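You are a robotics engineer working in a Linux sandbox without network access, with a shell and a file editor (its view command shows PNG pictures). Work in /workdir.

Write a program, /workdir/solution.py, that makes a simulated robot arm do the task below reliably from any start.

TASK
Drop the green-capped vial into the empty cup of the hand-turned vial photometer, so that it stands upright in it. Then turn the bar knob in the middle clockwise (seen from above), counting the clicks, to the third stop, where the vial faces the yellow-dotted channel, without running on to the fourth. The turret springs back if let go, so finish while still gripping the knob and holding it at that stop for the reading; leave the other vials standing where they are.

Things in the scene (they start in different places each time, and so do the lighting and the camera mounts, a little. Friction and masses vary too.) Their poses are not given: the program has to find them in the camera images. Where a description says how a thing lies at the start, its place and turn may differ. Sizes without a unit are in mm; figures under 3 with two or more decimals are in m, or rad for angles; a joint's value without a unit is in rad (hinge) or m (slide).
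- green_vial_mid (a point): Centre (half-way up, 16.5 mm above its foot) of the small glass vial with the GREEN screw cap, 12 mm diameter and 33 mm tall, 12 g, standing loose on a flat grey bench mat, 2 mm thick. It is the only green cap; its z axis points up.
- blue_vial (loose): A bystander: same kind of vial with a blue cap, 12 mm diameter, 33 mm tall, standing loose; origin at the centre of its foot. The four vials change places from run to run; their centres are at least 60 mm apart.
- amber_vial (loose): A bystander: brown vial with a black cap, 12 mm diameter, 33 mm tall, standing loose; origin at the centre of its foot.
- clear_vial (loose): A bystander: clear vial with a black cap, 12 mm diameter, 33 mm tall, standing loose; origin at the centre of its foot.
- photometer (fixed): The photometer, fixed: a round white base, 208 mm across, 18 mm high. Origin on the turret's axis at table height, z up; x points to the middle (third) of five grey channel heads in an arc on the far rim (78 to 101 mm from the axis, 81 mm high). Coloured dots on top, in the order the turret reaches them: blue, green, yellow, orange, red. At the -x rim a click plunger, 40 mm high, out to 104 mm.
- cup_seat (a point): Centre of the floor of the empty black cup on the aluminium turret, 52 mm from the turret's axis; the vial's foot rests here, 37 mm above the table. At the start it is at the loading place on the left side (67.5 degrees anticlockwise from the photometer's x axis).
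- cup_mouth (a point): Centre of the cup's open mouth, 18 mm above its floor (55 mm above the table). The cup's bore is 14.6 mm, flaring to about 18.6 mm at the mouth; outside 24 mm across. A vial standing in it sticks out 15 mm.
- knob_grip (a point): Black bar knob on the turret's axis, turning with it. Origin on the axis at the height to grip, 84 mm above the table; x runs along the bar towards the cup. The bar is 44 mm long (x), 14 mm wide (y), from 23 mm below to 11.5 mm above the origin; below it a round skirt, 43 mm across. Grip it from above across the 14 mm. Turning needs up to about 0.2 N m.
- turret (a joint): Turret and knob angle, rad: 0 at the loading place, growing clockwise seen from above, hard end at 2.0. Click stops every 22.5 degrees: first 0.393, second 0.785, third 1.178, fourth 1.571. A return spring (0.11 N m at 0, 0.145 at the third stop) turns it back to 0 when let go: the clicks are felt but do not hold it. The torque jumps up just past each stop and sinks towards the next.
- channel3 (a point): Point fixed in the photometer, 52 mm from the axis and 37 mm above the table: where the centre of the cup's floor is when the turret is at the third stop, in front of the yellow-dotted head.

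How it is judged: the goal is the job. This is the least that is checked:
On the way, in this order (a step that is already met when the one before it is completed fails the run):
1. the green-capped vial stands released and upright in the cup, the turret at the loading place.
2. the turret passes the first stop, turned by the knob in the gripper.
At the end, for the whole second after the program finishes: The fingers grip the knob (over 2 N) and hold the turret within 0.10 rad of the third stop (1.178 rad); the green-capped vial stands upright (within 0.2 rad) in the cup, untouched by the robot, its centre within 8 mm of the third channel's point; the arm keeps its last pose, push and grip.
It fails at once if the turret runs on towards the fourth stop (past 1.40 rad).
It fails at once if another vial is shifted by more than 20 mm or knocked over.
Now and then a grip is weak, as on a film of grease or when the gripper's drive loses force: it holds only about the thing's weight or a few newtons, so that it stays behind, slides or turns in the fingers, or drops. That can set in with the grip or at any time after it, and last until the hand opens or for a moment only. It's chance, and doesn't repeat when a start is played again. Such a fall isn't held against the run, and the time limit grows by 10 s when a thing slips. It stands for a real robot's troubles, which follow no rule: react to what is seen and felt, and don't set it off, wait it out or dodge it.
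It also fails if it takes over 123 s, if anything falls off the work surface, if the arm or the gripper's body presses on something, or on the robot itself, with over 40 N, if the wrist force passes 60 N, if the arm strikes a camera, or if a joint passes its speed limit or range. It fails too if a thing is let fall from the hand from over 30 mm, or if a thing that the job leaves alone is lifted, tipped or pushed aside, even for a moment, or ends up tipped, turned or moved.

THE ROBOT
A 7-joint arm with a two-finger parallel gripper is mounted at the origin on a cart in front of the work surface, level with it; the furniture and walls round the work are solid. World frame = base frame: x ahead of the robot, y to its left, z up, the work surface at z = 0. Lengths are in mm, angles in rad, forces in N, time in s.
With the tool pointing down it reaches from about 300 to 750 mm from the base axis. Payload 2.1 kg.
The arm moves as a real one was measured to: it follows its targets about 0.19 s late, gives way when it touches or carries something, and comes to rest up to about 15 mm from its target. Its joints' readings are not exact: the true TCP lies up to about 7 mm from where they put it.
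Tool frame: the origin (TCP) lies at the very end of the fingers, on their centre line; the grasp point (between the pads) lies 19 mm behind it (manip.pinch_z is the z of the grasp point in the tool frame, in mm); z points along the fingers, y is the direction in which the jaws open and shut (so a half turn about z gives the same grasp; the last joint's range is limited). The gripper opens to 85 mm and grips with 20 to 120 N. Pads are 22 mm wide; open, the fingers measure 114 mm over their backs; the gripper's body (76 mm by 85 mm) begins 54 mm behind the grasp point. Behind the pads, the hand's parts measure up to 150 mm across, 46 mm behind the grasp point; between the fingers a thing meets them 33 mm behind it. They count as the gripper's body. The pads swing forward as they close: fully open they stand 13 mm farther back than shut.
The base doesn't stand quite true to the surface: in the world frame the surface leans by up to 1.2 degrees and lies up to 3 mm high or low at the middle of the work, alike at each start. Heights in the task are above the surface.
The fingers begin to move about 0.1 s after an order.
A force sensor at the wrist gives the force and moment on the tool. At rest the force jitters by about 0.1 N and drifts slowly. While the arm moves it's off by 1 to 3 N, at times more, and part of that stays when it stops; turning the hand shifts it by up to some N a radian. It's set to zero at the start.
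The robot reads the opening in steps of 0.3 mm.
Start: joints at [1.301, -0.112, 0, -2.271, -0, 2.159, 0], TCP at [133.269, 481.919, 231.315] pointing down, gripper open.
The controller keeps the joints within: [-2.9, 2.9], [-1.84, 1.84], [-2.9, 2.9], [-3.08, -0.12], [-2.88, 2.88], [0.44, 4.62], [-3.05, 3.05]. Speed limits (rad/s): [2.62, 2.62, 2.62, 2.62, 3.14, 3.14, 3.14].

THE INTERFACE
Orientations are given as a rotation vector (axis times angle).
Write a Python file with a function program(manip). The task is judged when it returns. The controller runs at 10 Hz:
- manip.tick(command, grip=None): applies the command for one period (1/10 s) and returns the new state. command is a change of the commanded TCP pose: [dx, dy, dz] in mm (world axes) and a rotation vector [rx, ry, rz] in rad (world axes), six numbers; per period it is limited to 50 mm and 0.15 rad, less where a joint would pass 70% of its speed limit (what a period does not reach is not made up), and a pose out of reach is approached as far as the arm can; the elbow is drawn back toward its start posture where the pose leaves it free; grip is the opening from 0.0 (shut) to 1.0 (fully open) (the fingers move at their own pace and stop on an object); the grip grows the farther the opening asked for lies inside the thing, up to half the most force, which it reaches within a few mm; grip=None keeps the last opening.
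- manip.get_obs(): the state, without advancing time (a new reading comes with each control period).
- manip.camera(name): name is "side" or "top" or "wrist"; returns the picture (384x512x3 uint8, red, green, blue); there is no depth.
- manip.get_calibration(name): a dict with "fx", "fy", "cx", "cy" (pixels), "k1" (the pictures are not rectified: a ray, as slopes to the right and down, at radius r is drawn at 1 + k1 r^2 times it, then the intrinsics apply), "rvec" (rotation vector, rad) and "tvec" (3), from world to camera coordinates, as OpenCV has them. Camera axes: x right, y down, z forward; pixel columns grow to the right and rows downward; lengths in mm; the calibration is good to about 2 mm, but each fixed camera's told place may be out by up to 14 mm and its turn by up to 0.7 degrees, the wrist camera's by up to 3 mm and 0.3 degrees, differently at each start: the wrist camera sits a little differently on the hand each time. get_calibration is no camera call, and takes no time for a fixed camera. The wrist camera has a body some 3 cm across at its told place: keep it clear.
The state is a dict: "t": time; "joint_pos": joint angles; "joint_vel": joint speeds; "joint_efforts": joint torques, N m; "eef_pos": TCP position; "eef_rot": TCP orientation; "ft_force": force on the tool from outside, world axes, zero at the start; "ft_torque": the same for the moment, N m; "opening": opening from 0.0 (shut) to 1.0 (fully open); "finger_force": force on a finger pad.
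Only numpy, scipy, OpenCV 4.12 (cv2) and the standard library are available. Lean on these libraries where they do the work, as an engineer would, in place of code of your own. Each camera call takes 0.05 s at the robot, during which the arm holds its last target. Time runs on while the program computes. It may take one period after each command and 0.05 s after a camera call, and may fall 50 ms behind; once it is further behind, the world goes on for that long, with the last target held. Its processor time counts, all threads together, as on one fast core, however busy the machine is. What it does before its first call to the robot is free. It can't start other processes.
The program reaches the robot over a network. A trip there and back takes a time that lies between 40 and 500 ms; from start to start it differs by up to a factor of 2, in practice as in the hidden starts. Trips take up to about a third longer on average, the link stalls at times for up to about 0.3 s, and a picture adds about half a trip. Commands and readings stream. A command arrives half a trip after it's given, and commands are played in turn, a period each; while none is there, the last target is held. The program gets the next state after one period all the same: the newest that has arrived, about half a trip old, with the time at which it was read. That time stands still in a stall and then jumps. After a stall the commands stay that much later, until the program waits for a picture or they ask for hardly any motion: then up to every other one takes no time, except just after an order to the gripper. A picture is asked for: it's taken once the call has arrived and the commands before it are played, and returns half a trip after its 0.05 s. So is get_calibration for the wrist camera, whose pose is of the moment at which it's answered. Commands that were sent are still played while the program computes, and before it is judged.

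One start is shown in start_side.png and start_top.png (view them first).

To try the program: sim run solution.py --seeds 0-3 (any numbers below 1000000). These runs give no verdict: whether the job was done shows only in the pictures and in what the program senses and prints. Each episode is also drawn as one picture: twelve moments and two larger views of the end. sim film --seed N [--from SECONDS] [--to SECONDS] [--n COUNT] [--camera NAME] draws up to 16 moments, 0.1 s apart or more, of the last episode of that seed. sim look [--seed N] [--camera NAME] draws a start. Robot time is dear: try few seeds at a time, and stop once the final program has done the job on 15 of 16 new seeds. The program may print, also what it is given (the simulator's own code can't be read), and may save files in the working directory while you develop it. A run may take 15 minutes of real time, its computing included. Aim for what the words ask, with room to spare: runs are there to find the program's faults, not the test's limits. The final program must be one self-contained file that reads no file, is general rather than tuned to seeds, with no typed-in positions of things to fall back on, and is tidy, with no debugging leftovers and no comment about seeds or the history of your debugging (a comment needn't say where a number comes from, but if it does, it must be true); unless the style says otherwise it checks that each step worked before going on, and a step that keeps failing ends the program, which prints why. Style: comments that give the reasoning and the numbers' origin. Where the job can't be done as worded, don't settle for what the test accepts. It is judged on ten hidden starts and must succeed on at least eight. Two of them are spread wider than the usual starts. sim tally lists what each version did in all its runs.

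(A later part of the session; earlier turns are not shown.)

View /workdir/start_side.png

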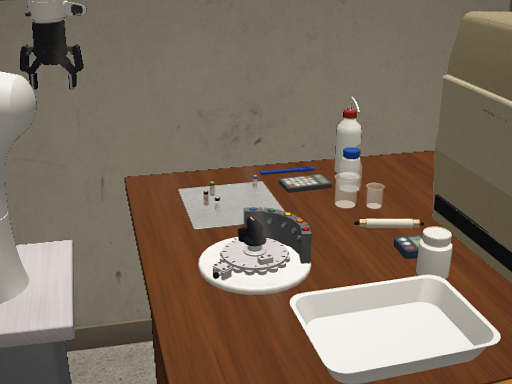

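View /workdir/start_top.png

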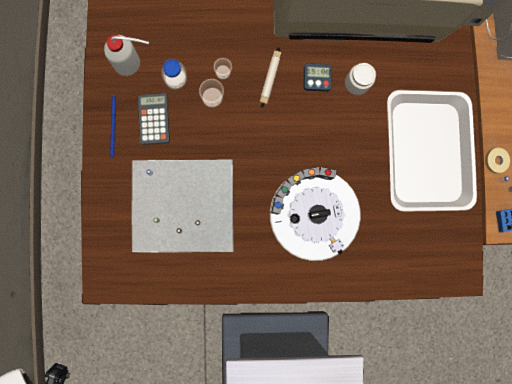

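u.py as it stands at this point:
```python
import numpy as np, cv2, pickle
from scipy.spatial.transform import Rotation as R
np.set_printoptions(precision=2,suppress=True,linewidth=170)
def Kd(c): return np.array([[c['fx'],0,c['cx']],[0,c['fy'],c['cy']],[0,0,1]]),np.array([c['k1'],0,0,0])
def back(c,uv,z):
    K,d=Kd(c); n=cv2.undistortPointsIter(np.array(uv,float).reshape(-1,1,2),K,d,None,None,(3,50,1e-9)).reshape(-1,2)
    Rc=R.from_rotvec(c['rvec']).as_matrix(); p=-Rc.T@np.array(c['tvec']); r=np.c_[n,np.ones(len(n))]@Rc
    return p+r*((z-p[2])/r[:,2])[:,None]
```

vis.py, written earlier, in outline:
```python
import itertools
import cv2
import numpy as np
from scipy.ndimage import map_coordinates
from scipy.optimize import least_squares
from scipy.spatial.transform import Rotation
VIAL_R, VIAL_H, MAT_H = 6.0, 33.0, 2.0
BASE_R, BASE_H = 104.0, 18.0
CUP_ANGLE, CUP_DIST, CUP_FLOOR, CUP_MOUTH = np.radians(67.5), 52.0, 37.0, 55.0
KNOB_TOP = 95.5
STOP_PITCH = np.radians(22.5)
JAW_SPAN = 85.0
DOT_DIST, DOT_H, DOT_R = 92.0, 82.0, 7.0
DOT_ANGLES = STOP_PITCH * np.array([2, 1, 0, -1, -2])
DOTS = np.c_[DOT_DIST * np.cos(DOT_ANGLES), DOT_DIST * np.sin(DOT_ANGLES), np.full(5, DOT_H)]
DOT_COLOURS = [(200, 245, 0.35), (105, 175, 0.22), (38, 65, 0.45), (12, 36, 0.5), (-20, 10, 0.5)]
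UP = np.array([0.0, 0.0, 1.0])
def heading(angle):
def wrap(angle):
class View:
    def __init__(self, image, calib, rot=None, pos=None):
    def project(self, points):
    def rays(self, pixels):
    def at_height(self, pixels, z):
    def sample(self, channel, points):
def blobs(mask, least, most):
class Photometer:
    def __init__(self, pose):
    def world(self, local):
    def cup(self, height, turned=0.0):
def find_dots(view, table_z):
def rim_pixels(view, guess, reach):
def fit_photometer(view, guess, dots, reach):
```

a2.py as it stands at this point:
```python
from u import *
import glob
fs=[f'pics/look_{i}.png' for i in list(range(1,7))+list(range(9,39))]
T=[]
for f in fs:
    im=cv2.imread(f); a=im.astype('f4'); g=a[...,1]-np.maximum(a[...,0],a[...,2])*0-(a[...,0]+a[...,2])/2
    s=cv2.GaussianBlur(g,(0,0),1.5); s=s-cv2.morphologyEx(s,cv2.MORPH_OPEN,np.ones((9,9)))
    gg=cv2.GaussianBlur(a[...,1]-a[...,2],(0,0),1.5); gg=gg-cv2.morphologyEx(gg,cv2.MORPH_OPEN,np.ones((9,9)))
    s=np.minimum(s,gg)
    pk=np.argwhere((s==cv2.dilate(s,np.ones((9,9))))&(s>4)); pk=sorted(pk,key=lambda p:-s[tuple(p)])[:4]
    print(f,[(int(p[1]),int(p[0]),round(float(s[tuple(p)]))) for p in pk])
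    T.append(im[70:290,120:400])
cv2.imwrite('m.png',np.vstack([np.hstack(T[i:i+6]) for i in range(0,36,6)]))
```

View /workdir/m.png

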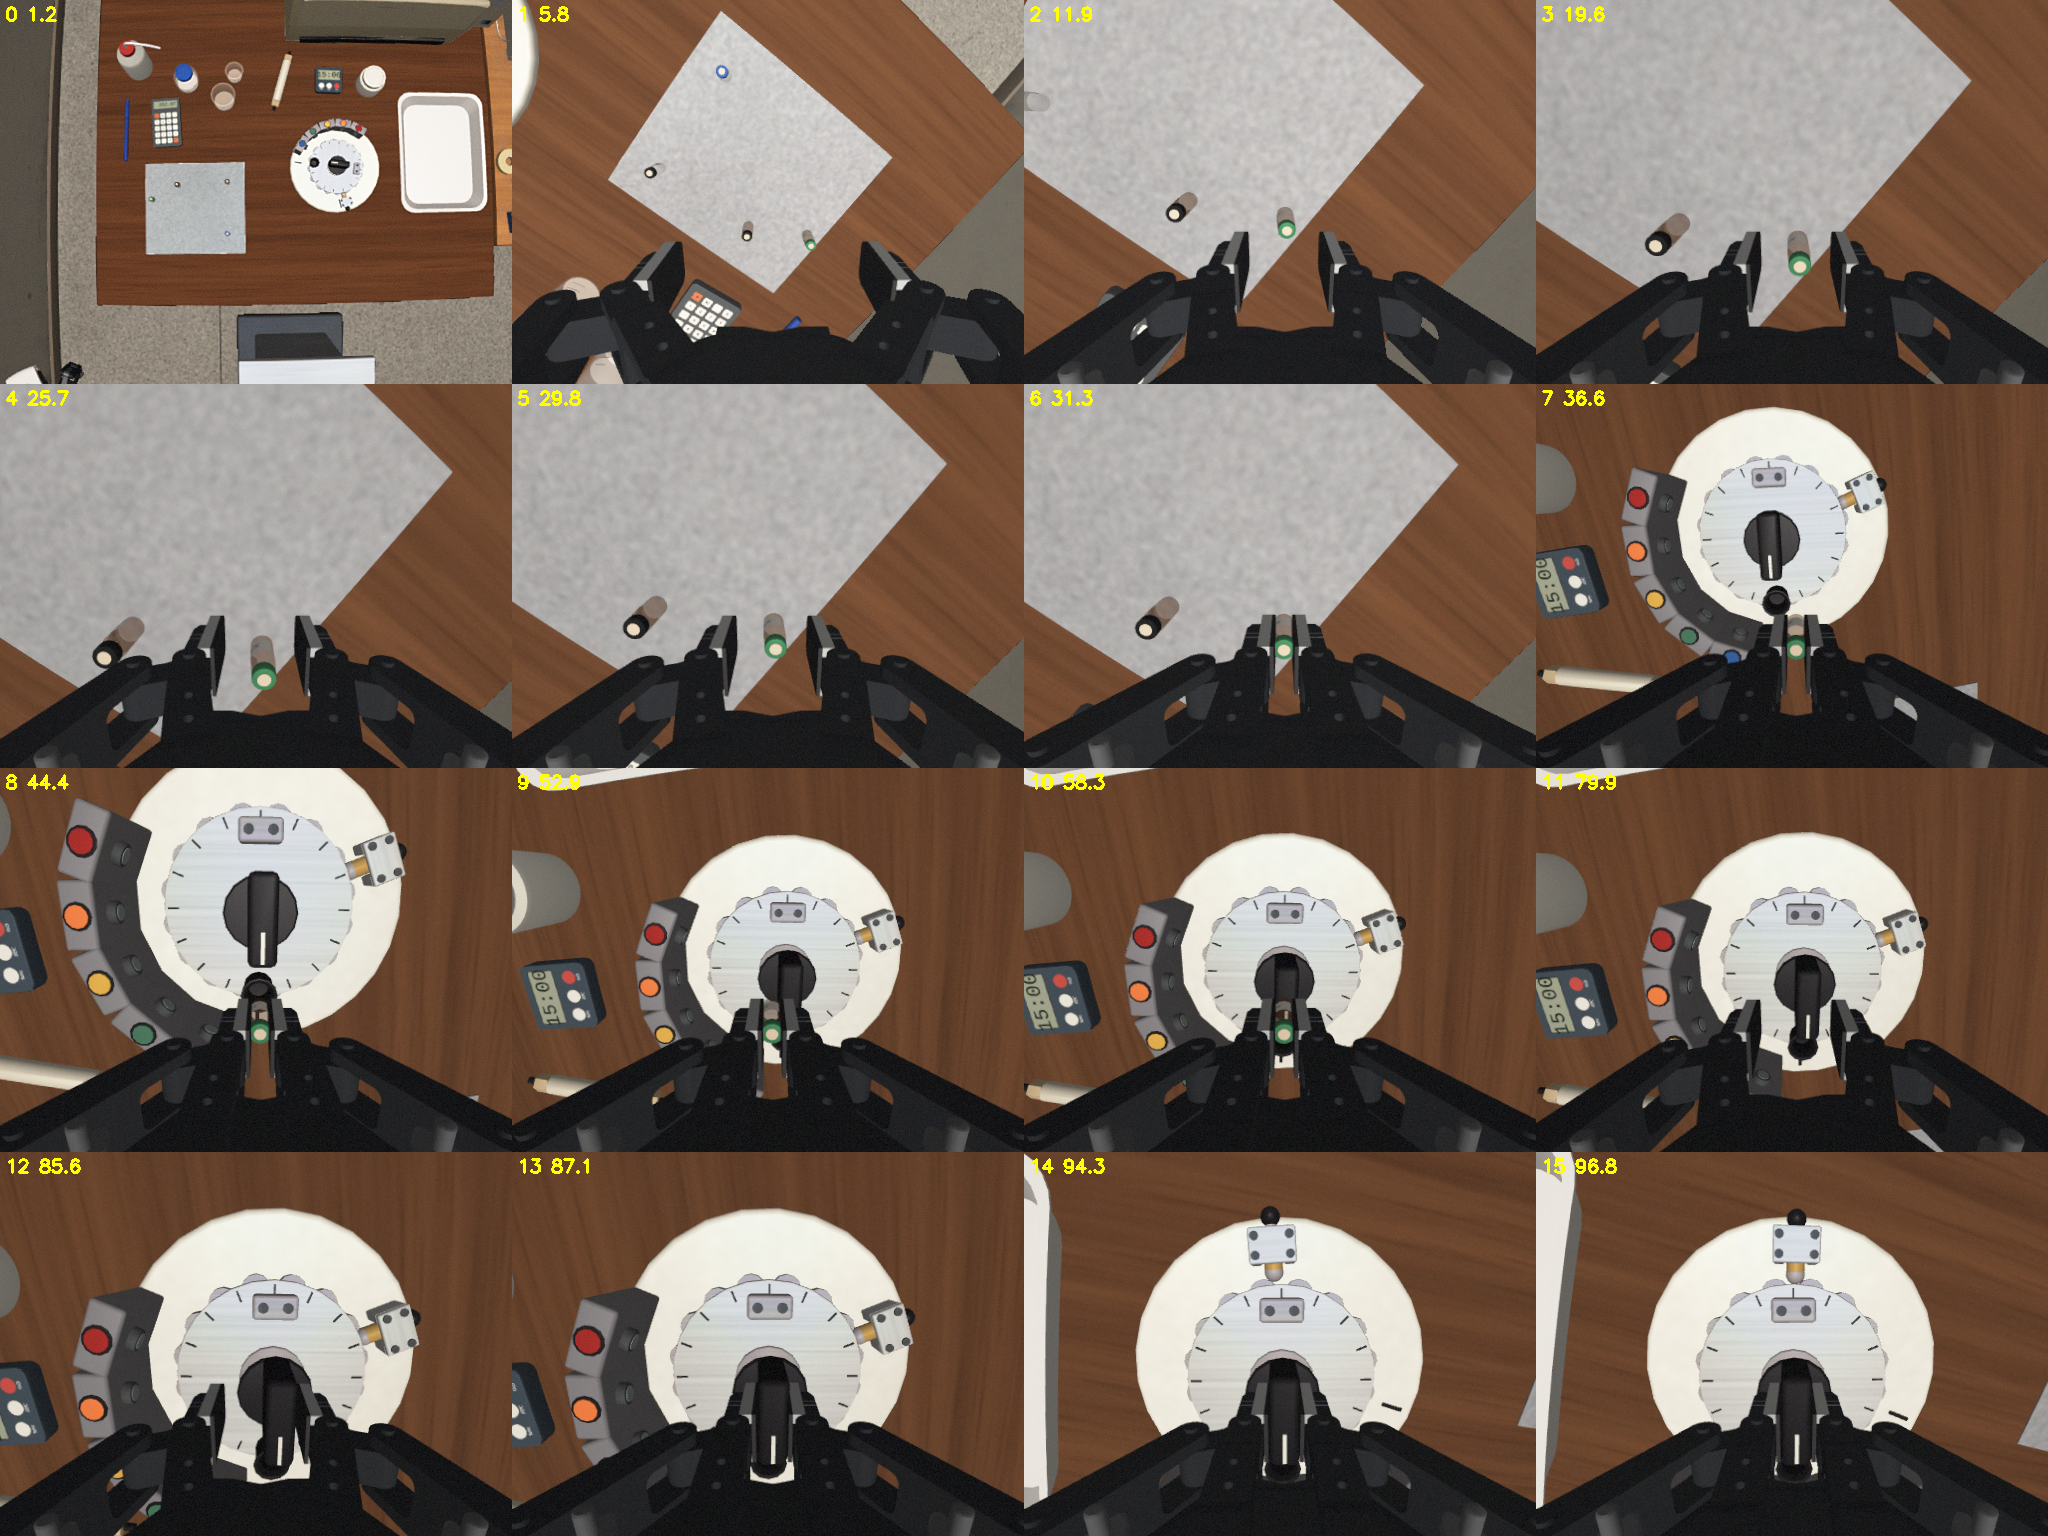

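```bash
cd /workdir; cat > p3m.py <<'E'

def program(m):
    a=Arm(m); a.lag=8; base=np.array([570.,100,170]); a.glide(base,pointing_down(1.)); a.wait(12)
    steps=[[3,0,0],[0,3,0],[-3,0,0],[0,-3,-3]]
    for per,amp,dec in ((4,14,1),(3,14,0),(4,7,0),(6,9,1)):
        print(per,amp,dec)
        for s in steps:
            base=base+s; tr=[]
            for k in range(12):
                A=amp*(1-k/12 if dec else 1); ph=2*np.pi*k/per
                a.pos=base+A*np.array([np.cos(ph),np.sin(ph),0]); a.tick(); tr.append(a.tcp-base)
            a.pos=base
            for k in range(11): a.tick(); tr.append(a.tcp-base)
            print('  ',s,a.tcp-base,np.ptp(tr[8:],axis=0),np.degrees((a.tool*a.rot.inv()).as_rotvec()))
E
cat vis.py arm.py p3m.py log.py > p3.py; sim run p3.py --seeds 3
```

```text
seed 3: ran (43.43 s)
  peaks (forces smoothed over 0.04 s; joint_speed as a share of its limit): {'wrist_N': 1.44, 'joint_speed': 0.14}
  printed:
    TAG 3d5b
    4 14 1
       [3, 0, 0] [ 3.15  2.16 -1.13] [2.91 8.53 3.13] [ 0.67 -0.69  0.05]
       [0, 3, 0] [ 4.31  2.25 -1.37] [3.03 8.03 2.37] [ 0.71 -0.69  0.19]
       [-3, 0, 0] [ 4.48  2.55 -2.08] [3.93 7.64 2.23] [ 0.71 -0.51  0.07]
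       [0, -3, -3] [ 3.02  2.25 -1.18] [4.06 8.03 3.36] [ 0.68 -0.24 -0.15]
    3 14 0
       [3, 0, 0] [ 2.62  0.83 -2.14] [2.8  4.35 2.66] [ 0.64 -0.27 -0.28]
       [0, 3, 0] [ 2.73  0.86 -2.22] [2.49 3.17 2.17] [ 0.66 -0.28 -0.21]
       [-3, 0, 0] [ 2.29  0.8  -2.16] [3.54 3.62 1.55] [ 0.62 -0.15 -0.24]
       [0, -3, -3] [ 1.11  0.64 -1.78] [2.58 5.06 2.61] [ 0.53  0.14 -0.49]
    4 7 0
       [3, 0, 0] [1.13 0.76 0.37] [1.52 2.5  0.74] [ 0.6  -0.16 -0.53]
       [0, 3, 0] [1.3  0.6  0.29] [0.88 2.5  0.68] [ 0.63 -0.18 -0.27]
       [-3, 0, 0] [ 2.26  0.72 -1.4 ] [2.07 2.34 1.68] [ 0.59  0.04 -0.22]
       [0, -3, -3] [ 0.62  0.62 -0.4 ] [1.69 3.58 1.97] [ 0.52  0.3  -0.49]
    6 9 1
       [3, 0, 0] [0.14 1.7  0.56] [1.85 4.5  1.64] [ 0.58  0.11 -0.44]
       [0, 3, 0] [0.51 1.58 0.22] [2.55 4.72 2.  ] [ 0.61  0.11 -0.17]
       [-3, 0, 0] [ 1.39  1.64 -1.48] [2.96 4.84 2.47] [ 0.56  0.34 -0.13]
       [0, -3, -3] [-0.16  1.54 -0.5 ] [2.65 5.32 2.76] [ 0.49  0.59 -0.4 ]
seed 3 drawn, picture: /workdir/pics/film_6_3.png
1 run
```

```bash
cd /workdir; for s in $(seq 40 79); do sim look --seed $s --camera wrist >/dev/null; done; cat > a5.py <<'E'
from u import *
from vis import *
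from scipy.optimize import minimize
import time
L,P=pickle.load(open('d/p1.pkl','rb'))
im,c,o=P[0]; w=View(im,c); T=R.from_rotvec(o['eef_rot']); R0=T.inv()*R.from_matrix(w.rot); t0=T.inv().apply(w.pos-o['eef_pos'])
v=View(im,c,R0,np.array([-68.6,-1.83,-141.43]))
for uv in [(160,243.7),(131.3,282)]:
    r=v.rays(np.array(uv)-.5)[0]; print(v.pos+r*(-11-v.pos[0])/r[0])
zz=(v.pos+r*(-11-v.pos[0])/r[0])[2]
print(v.at_height(np.array([(131.7,292.7),(124.7,292.7),(117.5,283.3)])-.5,zz))
E
python3 a5.py; ls pics | grep look | wc -l
```

```text
[-11.    44.59 -16.12]
[-11.    44.41 -49.05]
[[ -6.54  44.85 -49.05]
 [ -6.5   47.47 -49.05]
 [-10.39  49.6  -49.05]]
78
```

```bash
cd /workdir; cat > a6.py <<'E'
from u import *
from vis import *
from scipy.optimize import minimize
import time
L,P=pickle.load(open('d/p1.pkl','rb'))
im,c,o=P[0]; w=View(im,c); T=R.from_rotvec(o['eef_rot']); R0=T.inv()*R.from_matrix(w.rot); t0=T.inv().apply(w.pos-o['eef_pos'])
PAD_EDGES=[((-11,44.5,-19),(-11,44.5,-47),(0,1,0)),((-6.5,45.2,-49),(-6.5,47.2,-49),(-1,0,0)),((-7,47.8,-49),(-9.8,49.3,-49),(-.47,-.88,0))]
def mount(image):
    view=View(image,c,R0,t0)
    grey=np.log(cv2.GaussianBlur(image.mean(2),(0,0),.8)+20)
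    pts=np.concatenate([np.linspace(a,b,8) for a,b,_ in PAD_EDGES]); nor=np.repeat([n for *_,n in PAD_EDGES],8,0)
    pairs=np.array([pts+.5*nor,pts-.5*nor]); pairs=np.concatenate([pairs,pairs*[1,-1,1]],1)
    best=np.zeros(3)
    for step in (1,.25):
        shifts=best+step*np.array(list(itertools.product(range(-4,5),repeat=3)))
        val=view.sample(grey,pairs-shifts[:,None,None]); sc=(val[:,0]-val[:,1]).mean(1); best=shifts[np.argmax(sc)]
    return best,sc.max()
if __name__=='__main__':
    t=time.process_time();print(mount(im),time.process_time()-t)
    print(mount(pickle.load(open('d/p0.pkl','rb'))['wrist'][0]))
    print(mount(pickle.load(open('d/s3.pkl','rb'))[1][1][1]))
    A=[]
    for i in range(39,79):
        b,s=mount(cv2.imread(f'pics/look_{i}.png')[...,::-1]); A.append(b); print(b,round(s,2),end='; ')
    print(np.mean(A,0),np.std(A,0))
E
python3 a6.py
```

```text
(array([-1.25, -3.  ,  1.75]), np.float64(0.8518252273019473)) 0.060747004999999965
(array([-1.25, -3.  ,  1.75]), np.float64(0.8299630592800549))
(array([ 0.  , -0.75,  2.5 ]), np.float64(0.9124634596861142))
[-0.75 -3.   -1.25] 0.94; [ 1.5 -1.   3.5] 0.9; [-0.5  -2.25  1.5 ] 0.84; [ 2. -1.  2.] 0.88; [-0.25 -3.    3.25] 0.93; [-1.75 -1.25  0.5 ] 0.9; [ 1.5  -1.25  1.5 ] 0.86; [ 1.  -1.5 -1. ] 0.9; [ 2.25 -2.75  0.25] 0.94; [1.25 0.25 1.5 ] 0.8; [0.   0.5  1.75] 0.86; [ 0.5  -1.75 -1.25] 0.95; [-2.   -1.25 -1.  ] 0.82; [ 0.5  -1.25 -0.25] 0.76; [-0.25 -2.5  -0.75] 0.91; [ 1.5  -1.75  3.25] 1.01; [1.75 0.   0.25] 0.66; [ 1.5 -1.   3.5] 0.96; [ 1.5  -2.25  1.5 ] 0.75; [ 1.   -1.75  0.75] 0.96; [1.75 1.   0.25] 0.86; [-1.5 -2.5  0.5] 0.84; [-1.75 -1.5   2.25] 0.92; [-0.75 -2.5   0.75] 0.9; [ 0.25 -2.   -1.  ] 0.88; [-1.   -2.5   2.75] 0.8; [ 0.  -3.5  0.5] 0.81; [-2.25  0.75  0.  ] 0.91; [ 0.5  -1.25  2.5 ] 0.86; [ 2.25 -0.5   1.25] 0.76; [ 0.  -3.5  2.5] 0.81; [-1.25 -1.25  1.  ] 0.91; [ 1.25 -0.5   3.5 ] 0.9; [ 1.   -1.5   1.75] 0.98; [ 1.25 -0.75 -0.75] 0.79; [-2.5  -2.5   0.75] 0.95; [-0.75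 -2.5   2.25] 0.81; [-1.   -2.    1.75] 0.67; [-2.25  1.    1.  ] 0.99; [-2.25 -1.25  0.  ] 0.84; [ 0.08 -1.48  1.07] [1.41 1.15 1.39]
```

```bash
cd /workdir; cat > a7.py <<'E'
from u import *
import vis
from vis import *
import a6
L,P,C=pickle.load(open('d/s3.pkl','rb')); c=C['wrist'][0]
def V(k):
    o=P[k][2]; T=R.from_rotvec(o['eef_rot']); return View(P[k][1],c,T*a6.R0,o['eef_pos']+T.apply(a6.t0+[0,-.75,2.5]))
def septa(view):
    hue, sat, val = cv2.split(cv2.cvtColor(view.image.astype(np.float32) / 255, cv2.COLOR_RGB2HSV))
    g=((hue>95)&(hue<170)&(sat>.25)).astype('u1')
    cs,h=cv2.findContours(g,cv2.RETR_CCOMP,cv2.CHAIN_APPROX_NONE)
    return [c.reshape(-1,2).mean(0) for c,k in zip(cs,h[0]) if k[3]>=0 and cv2.contourArea(c)>12]
def ring(v,px,z):
    im=v.image.astype(float); p=v.at_height(px,z)[0]; ang=np.linspace(0,2*np.pi,32,endpoint=False); dirs=np.array([heading(a) for a in ang]); rad=np.arange(0,8.5,.1)
    for it in range(3):
        pts=p+dirs[:,None]*rad[:,None]; red=v.sample(im[...,0],pts); hi=red[:,:15].mean(); lo=red[:,42:54].mean(1,keepdims=True)
        rin=.1*np.clip((red[:,:48]-lo)/(hi-lo),0,1).sum(1)-.05; p=p+2*(rin@dirs)/32
    far=dirs@((p-v.pos)*[1,1,0])/np.linalg.norm((p-v.pos)[:2])>.2
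    G=v.sample(im[...,1]-im[...,0],pts)[far].mean(0); w=np.maximum(G-G.max()/2,0)
    return p,round(rin.mean(),3),round(w@rad/w.sum(),3),G[20:75:3]
for k in range(1,7):
    v=V(k); print(k,P[k][2]['eef_pos'],*ring(v,septa(v)[0],33.95))
for k in range(7,11):
    v=V(k); print(k,P[k][2]['eef_pos'],*ring(v,septa(v)[0],P[k][2]['eef_pos'][2]+16.5))
def circ(v,g,c,r,angs,sign,reach=5):
    rad=r+np.arange(-reach,reach,.1); out=[]
    for a in angs:
        pts=g.world(c+np.outer(rad,heading(a))); p=v.sample(v.image.mean(2),pts); lo,hi=p[:8].mean(),p[-8:].mean()
        if (hi-lo)*sign>90:
            k=np.argmax((p-(lo+hi)/2)*sign>0); out.append(pts[k])
    return v.project(out) if out else np.zeros((0,2))
S=[];ks=(7,8,9,10,11)
for k in ks:
    v=V(k); g,d=find_dots(v,0) or (g,{j:x for j,x in d.items() if 0}); 
    if not d: continue
    g=fit_photometer(v,g,d,14); g=fit_photometer(v,g,d,5); rim=vis.LAST[1]
    sk=circ(v,g,61*UP,21.5,CUP_ANGLE+np.radians(np.r_[60:121:6,-120:-59:6]),1)
    cu=circ(v,g,55*UP+52*heading(CUP_ANGLE),12,CUP_ANGLE+np.radians(np.r_[-90:-20:10,30:91:10]),1) if k==7 else np.zeros((0,2))
    e=v.project(g.world(13*heading(CUP_ANGLE)+95.5*UP))[0]; ce,ar=blobs(v.image.mean(2)>150,10,200); pl=ce[np.argmin(np.linalg.norm(ce-e,axis=1))]
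    S.append((v,g,d,rim,sk,cu,pl if k<9 else None,k)); print(k,len(sk),len(cu),pl,e,sorted(d))
def res(x,free,show=False):
    m=dict(d0); m.update(zip(free,x[6*len(S):])); out=[]
    for i,(v,g,d,rim,sk,cu,pl,k) in enumerate(S):
        g=Photometer(x[6*i:6*i+6]); 
        def cr(px,c,r):
            if len(px)==0: return []
            eye,l=(v.pos-g.origin)@g.rot,v.rays(px)@g.rot; q=eye+l*((c[2]-eye[2])/l[:,2:])-c; return np.hypot(q[:,0],q[:,1])-r
        Dd=np.array([m['dr']*heading(DOT_ANGLES[j])+m['dh']*UP for j in d])
        parts=[cr(rim,m['bh']*UP,m['R'])*.5,cr(sk,m['skh']*UP,m['sk']),cr(cu,55*UP+52*heading(CUP_ANGLE),m['cr']),2*(v.project(g.world(Dd))-np.array(list(d.values()))).ravel(),2*(v.project(g.world(m['pr']*heading(CUP_ANGLE)+95.5*UP))[0]-pl) if pl is not None else [],5*g.pose[4:]]
        out+=parts
        if show: print('  ',k,g.pose[:3],np.degrees(g.pose[3:]),[round(float(np.sqrt(np.mean(np.square(p)))),2) for p in parts if len(p)],g.cup(55))
    if show: print({k:round(float(x),2) for k,x in m.items()})
    return np.concatenate(out)
d0=dict(dr=89.5,dh=82,R=103.7,pr=13,sk=21.5,skh=61,cr=12,bh=18)
for free in (['dr','dh','pr','sk','cr'],['dr','R','pr','sk','cr'],['dr','dh','R','pr','sk','cr','bh','skh']):
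    s=least_squares(res,np.r_[np.concatenate([s[1].pose for s in S]),[d0[f] for f in free]],args=(free,),loss='soft_l1',x_scale='jac'); print(s.cost); res(s.x,free,True)
cv2.imwrite('m.png',np.hstack([cv2.resize(P[k][1][150:300,205:315,::-1],None,fx=5,fy=5,interpolation=cv2.INTER_CUBIC) for k in (5,7,8)]))
E
python3 a7.py
```

View /workdir/m.png

```text
1 [507.36 277.49 170.91] [529.21 349.09  33.95] 2.972 4.11 [ -8.38  -4.5    2.54  13.09  27.87  42.48  53.1   58.51  54.54  43.49  27.32  10.4   -5.32 -16.43 -23.76 -28.25 -29.79 -30.6  -31.15]
2 [532.11 349.11  55.77] [529.9  349.77  33.95] 2.997 4.107 [-12.19 -11.47  -6.56   7.7   32.71  57.75  69.57  70.2   66.76  56.87  39.27  18.91   3.3   -2.21  -2.84  -3.02  -4.07  -5.97  -9.05]
3 [529.55 348.66  15.24] [528.66 350.25  33.95] 2.98 4.02 [-14.53 -13.89 -10.26   4.29  32.26  57.71  65.52  65.51  60.41  46.89  21.24  -1.62 -14.7  -18.56 -19.28 -19.66 -20.21 -21.03 -21.31]
4 [525.42 345.78  -0.53] [528.51 350.61  33.95] 2.981 4.015 [-16.8  -16.78 -13.27   5.21  35.09  56.61  62.95  63.95  61.63  45.77  10.01 -14.47 -21.75 -23.04 -23.37 -23.55 -24.04 -24.53 -25.38]
5 [529.48 348.66  17.23] [528.7  350.28  33.95] 2.989 4.017 [-14.71 -14.49 -11.25   3.12  32.98  57.41  65.42  65.86  62.09  45.65  20.94  -1.96 -15.27 -18.3  -19.05 -19.78 -20.38 -20.85 -21.21]
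6 [529.44 348.66  17.57] [530.24 349.32  33.95] 3.089 3.972 [-14.77 -14.18 -10.71   2.92  33.35  58.76  66.11  64.87  57.16  41.22  21.61   6.71  -0.9   -3.94  -4.85  -5.85  -6.37  -6.42  -6.69]
7 [586.55 -32.18 139.  ] [586.85 -30.71 155.5 ] 3.053 3.923 [-21.21 -19.94 -12.83   4.38  31.91  52.39  58.47  55.69  48.91  31.59   8.67 -11.11 -20.44 -20.94 -19.89 -18.96 -18.4  -17.56 -16.81]
8 [603.19 -21.68  87.39] [603.36 -20.37 103.89] 3.054 3.928 [-20.71 -19.51 -12.56   4.66  32.01  52.73  58.25  56.54  49.35  31.65   9.8   -9.86 -20.66 -20.79 -19.97 -19.32 -18.61 -17.64 -16.77]
9 [605.77 -74.15 122.29] [605.71 -72.83 138.79] 3.047 3.955 [-21.54 -20.12 -12.79   4.53  31.52  52.25  57.96  56.16  50.29  36.02  18.86   5.61  -1.23  -1.85  -1.85  -2.32  -2.55  -2.64  -2.3 ]
10 [597.1  -73.09 114.09] [597.35 -71.61 130.59] 3.099 3.909 [-21.79 -17.63  -7.03  14.6   41.19  55.97  58.07  55.92  49.57  38.57  20.28   4.38  -0.36  -0.98  -0.81  -0.64  -0.67  -1.08  -1.34]
7 22 13 [233.89 182.24] [228.94 180.86] [0, 1, 2, 3, 4]
8 22 0 [262.52 180.38] [261.34 180.49] [1, 2, 3, 4]
9 22 0 [276.63 265.44] [274.92 248.65] [2, 3, 4]
10 22 0 [259.53 266.13] [258.14 253.67] [2, 3, 4]
9.043664354796014
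   7 [599.5  -74.09  -2.92] [16.45 -0.98 -1.14] [0.24, 0.17, 0.43, 0.65, 0.23, 0.09] [603.9  -21.45  51.28]
   8 [599.57 -73.73  -1.49] [16.44 -1.   -1.47] [0.31, 0.16, 0.17, 0.19, 0.11] [603.66 -21.07  52.71]
   9 [596.35 -74.38  -2.48] [16.46 -1.15 -1.32] [0.11, 0.2, 0.15, 0.11] [600.57 -21.58  51.58]
   10 [597.49 -74.25  -3.14] [16.39 -1.33 -1.22] [0.17, 0.13, 0.09, 0.11] [601.88 -21.28  50.75]
{'dr': 93.38, 'dh': 82.21, 'R': 103.7, 'pr': 12.78, 'sk': 21.47, 'skh': 61.0, 'cr': 12.04, 'bh': 18.0}
7.5715280031920615
   7 [598.86 -74.83   3.52] [16.52 -0.88 -1.11] [0.23, 0.17, 0.14, 0.65, 0.09, 0.09] [603.23 -22.28  57.82]
   8 [599.39 -74.18   3.48] [16.52 -0.86 -1.32] [0.31, 0.16, 0.2, 0.23, 0.1] [603.55 -21.64  57.81]
   9 [596.35 -76.18   3.5 ] [16.49 -0.92 -1.18] [0.11, 0.19, 0.09, 0.09] [600.68 -23.59  57.77]
   10 [597.28 -76.03   2.6 ] [16.44 -1.07 -1.09] [0.16, 0.12, 0.11, 0.09] [601.74 -23.3   56.73]
{'dr': 90.48, 'dh': 82.0, 'R': 101.05, 'pr': 12.36, 'sk': 20.84, 'skh': 61.0, 'cr': 11.25, 'bh': 18.0}
7.474656926014568
   7 [598.91 -74.8    3.63] [16.51 -0.94 -1.12] [0.23, 0.17, 0.13, 0.64, 0.06, 0.09] [603.27 -22.19  57.87]
   8 [599.45 -74.15   3.66] [16.5  -0.92 -1.38] [0.3, 0.16, 0.16, 0.13, 0.1] [603.59 -21.56  57.94]
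   9 [596.37 -76.14   3.66] [16.44 -1.11 -1.25] [0.11, 0.2, 0.11, 0.1] [600.68 -23.38  57.76]
   10 [597.31 -75.99   2.79] [16.38 -1.27 -1.15] [0.16, 0.12, 0.09, 0.11] [601.77 -23.08  56.74]
{'dr': 90.83, 'dh': 81.17, 'R': 101.04, 'pr': 12.2, 'sk': 20.92, 'skh': 60.13, 'cr': 11.21, 'bh': 18.03}
```

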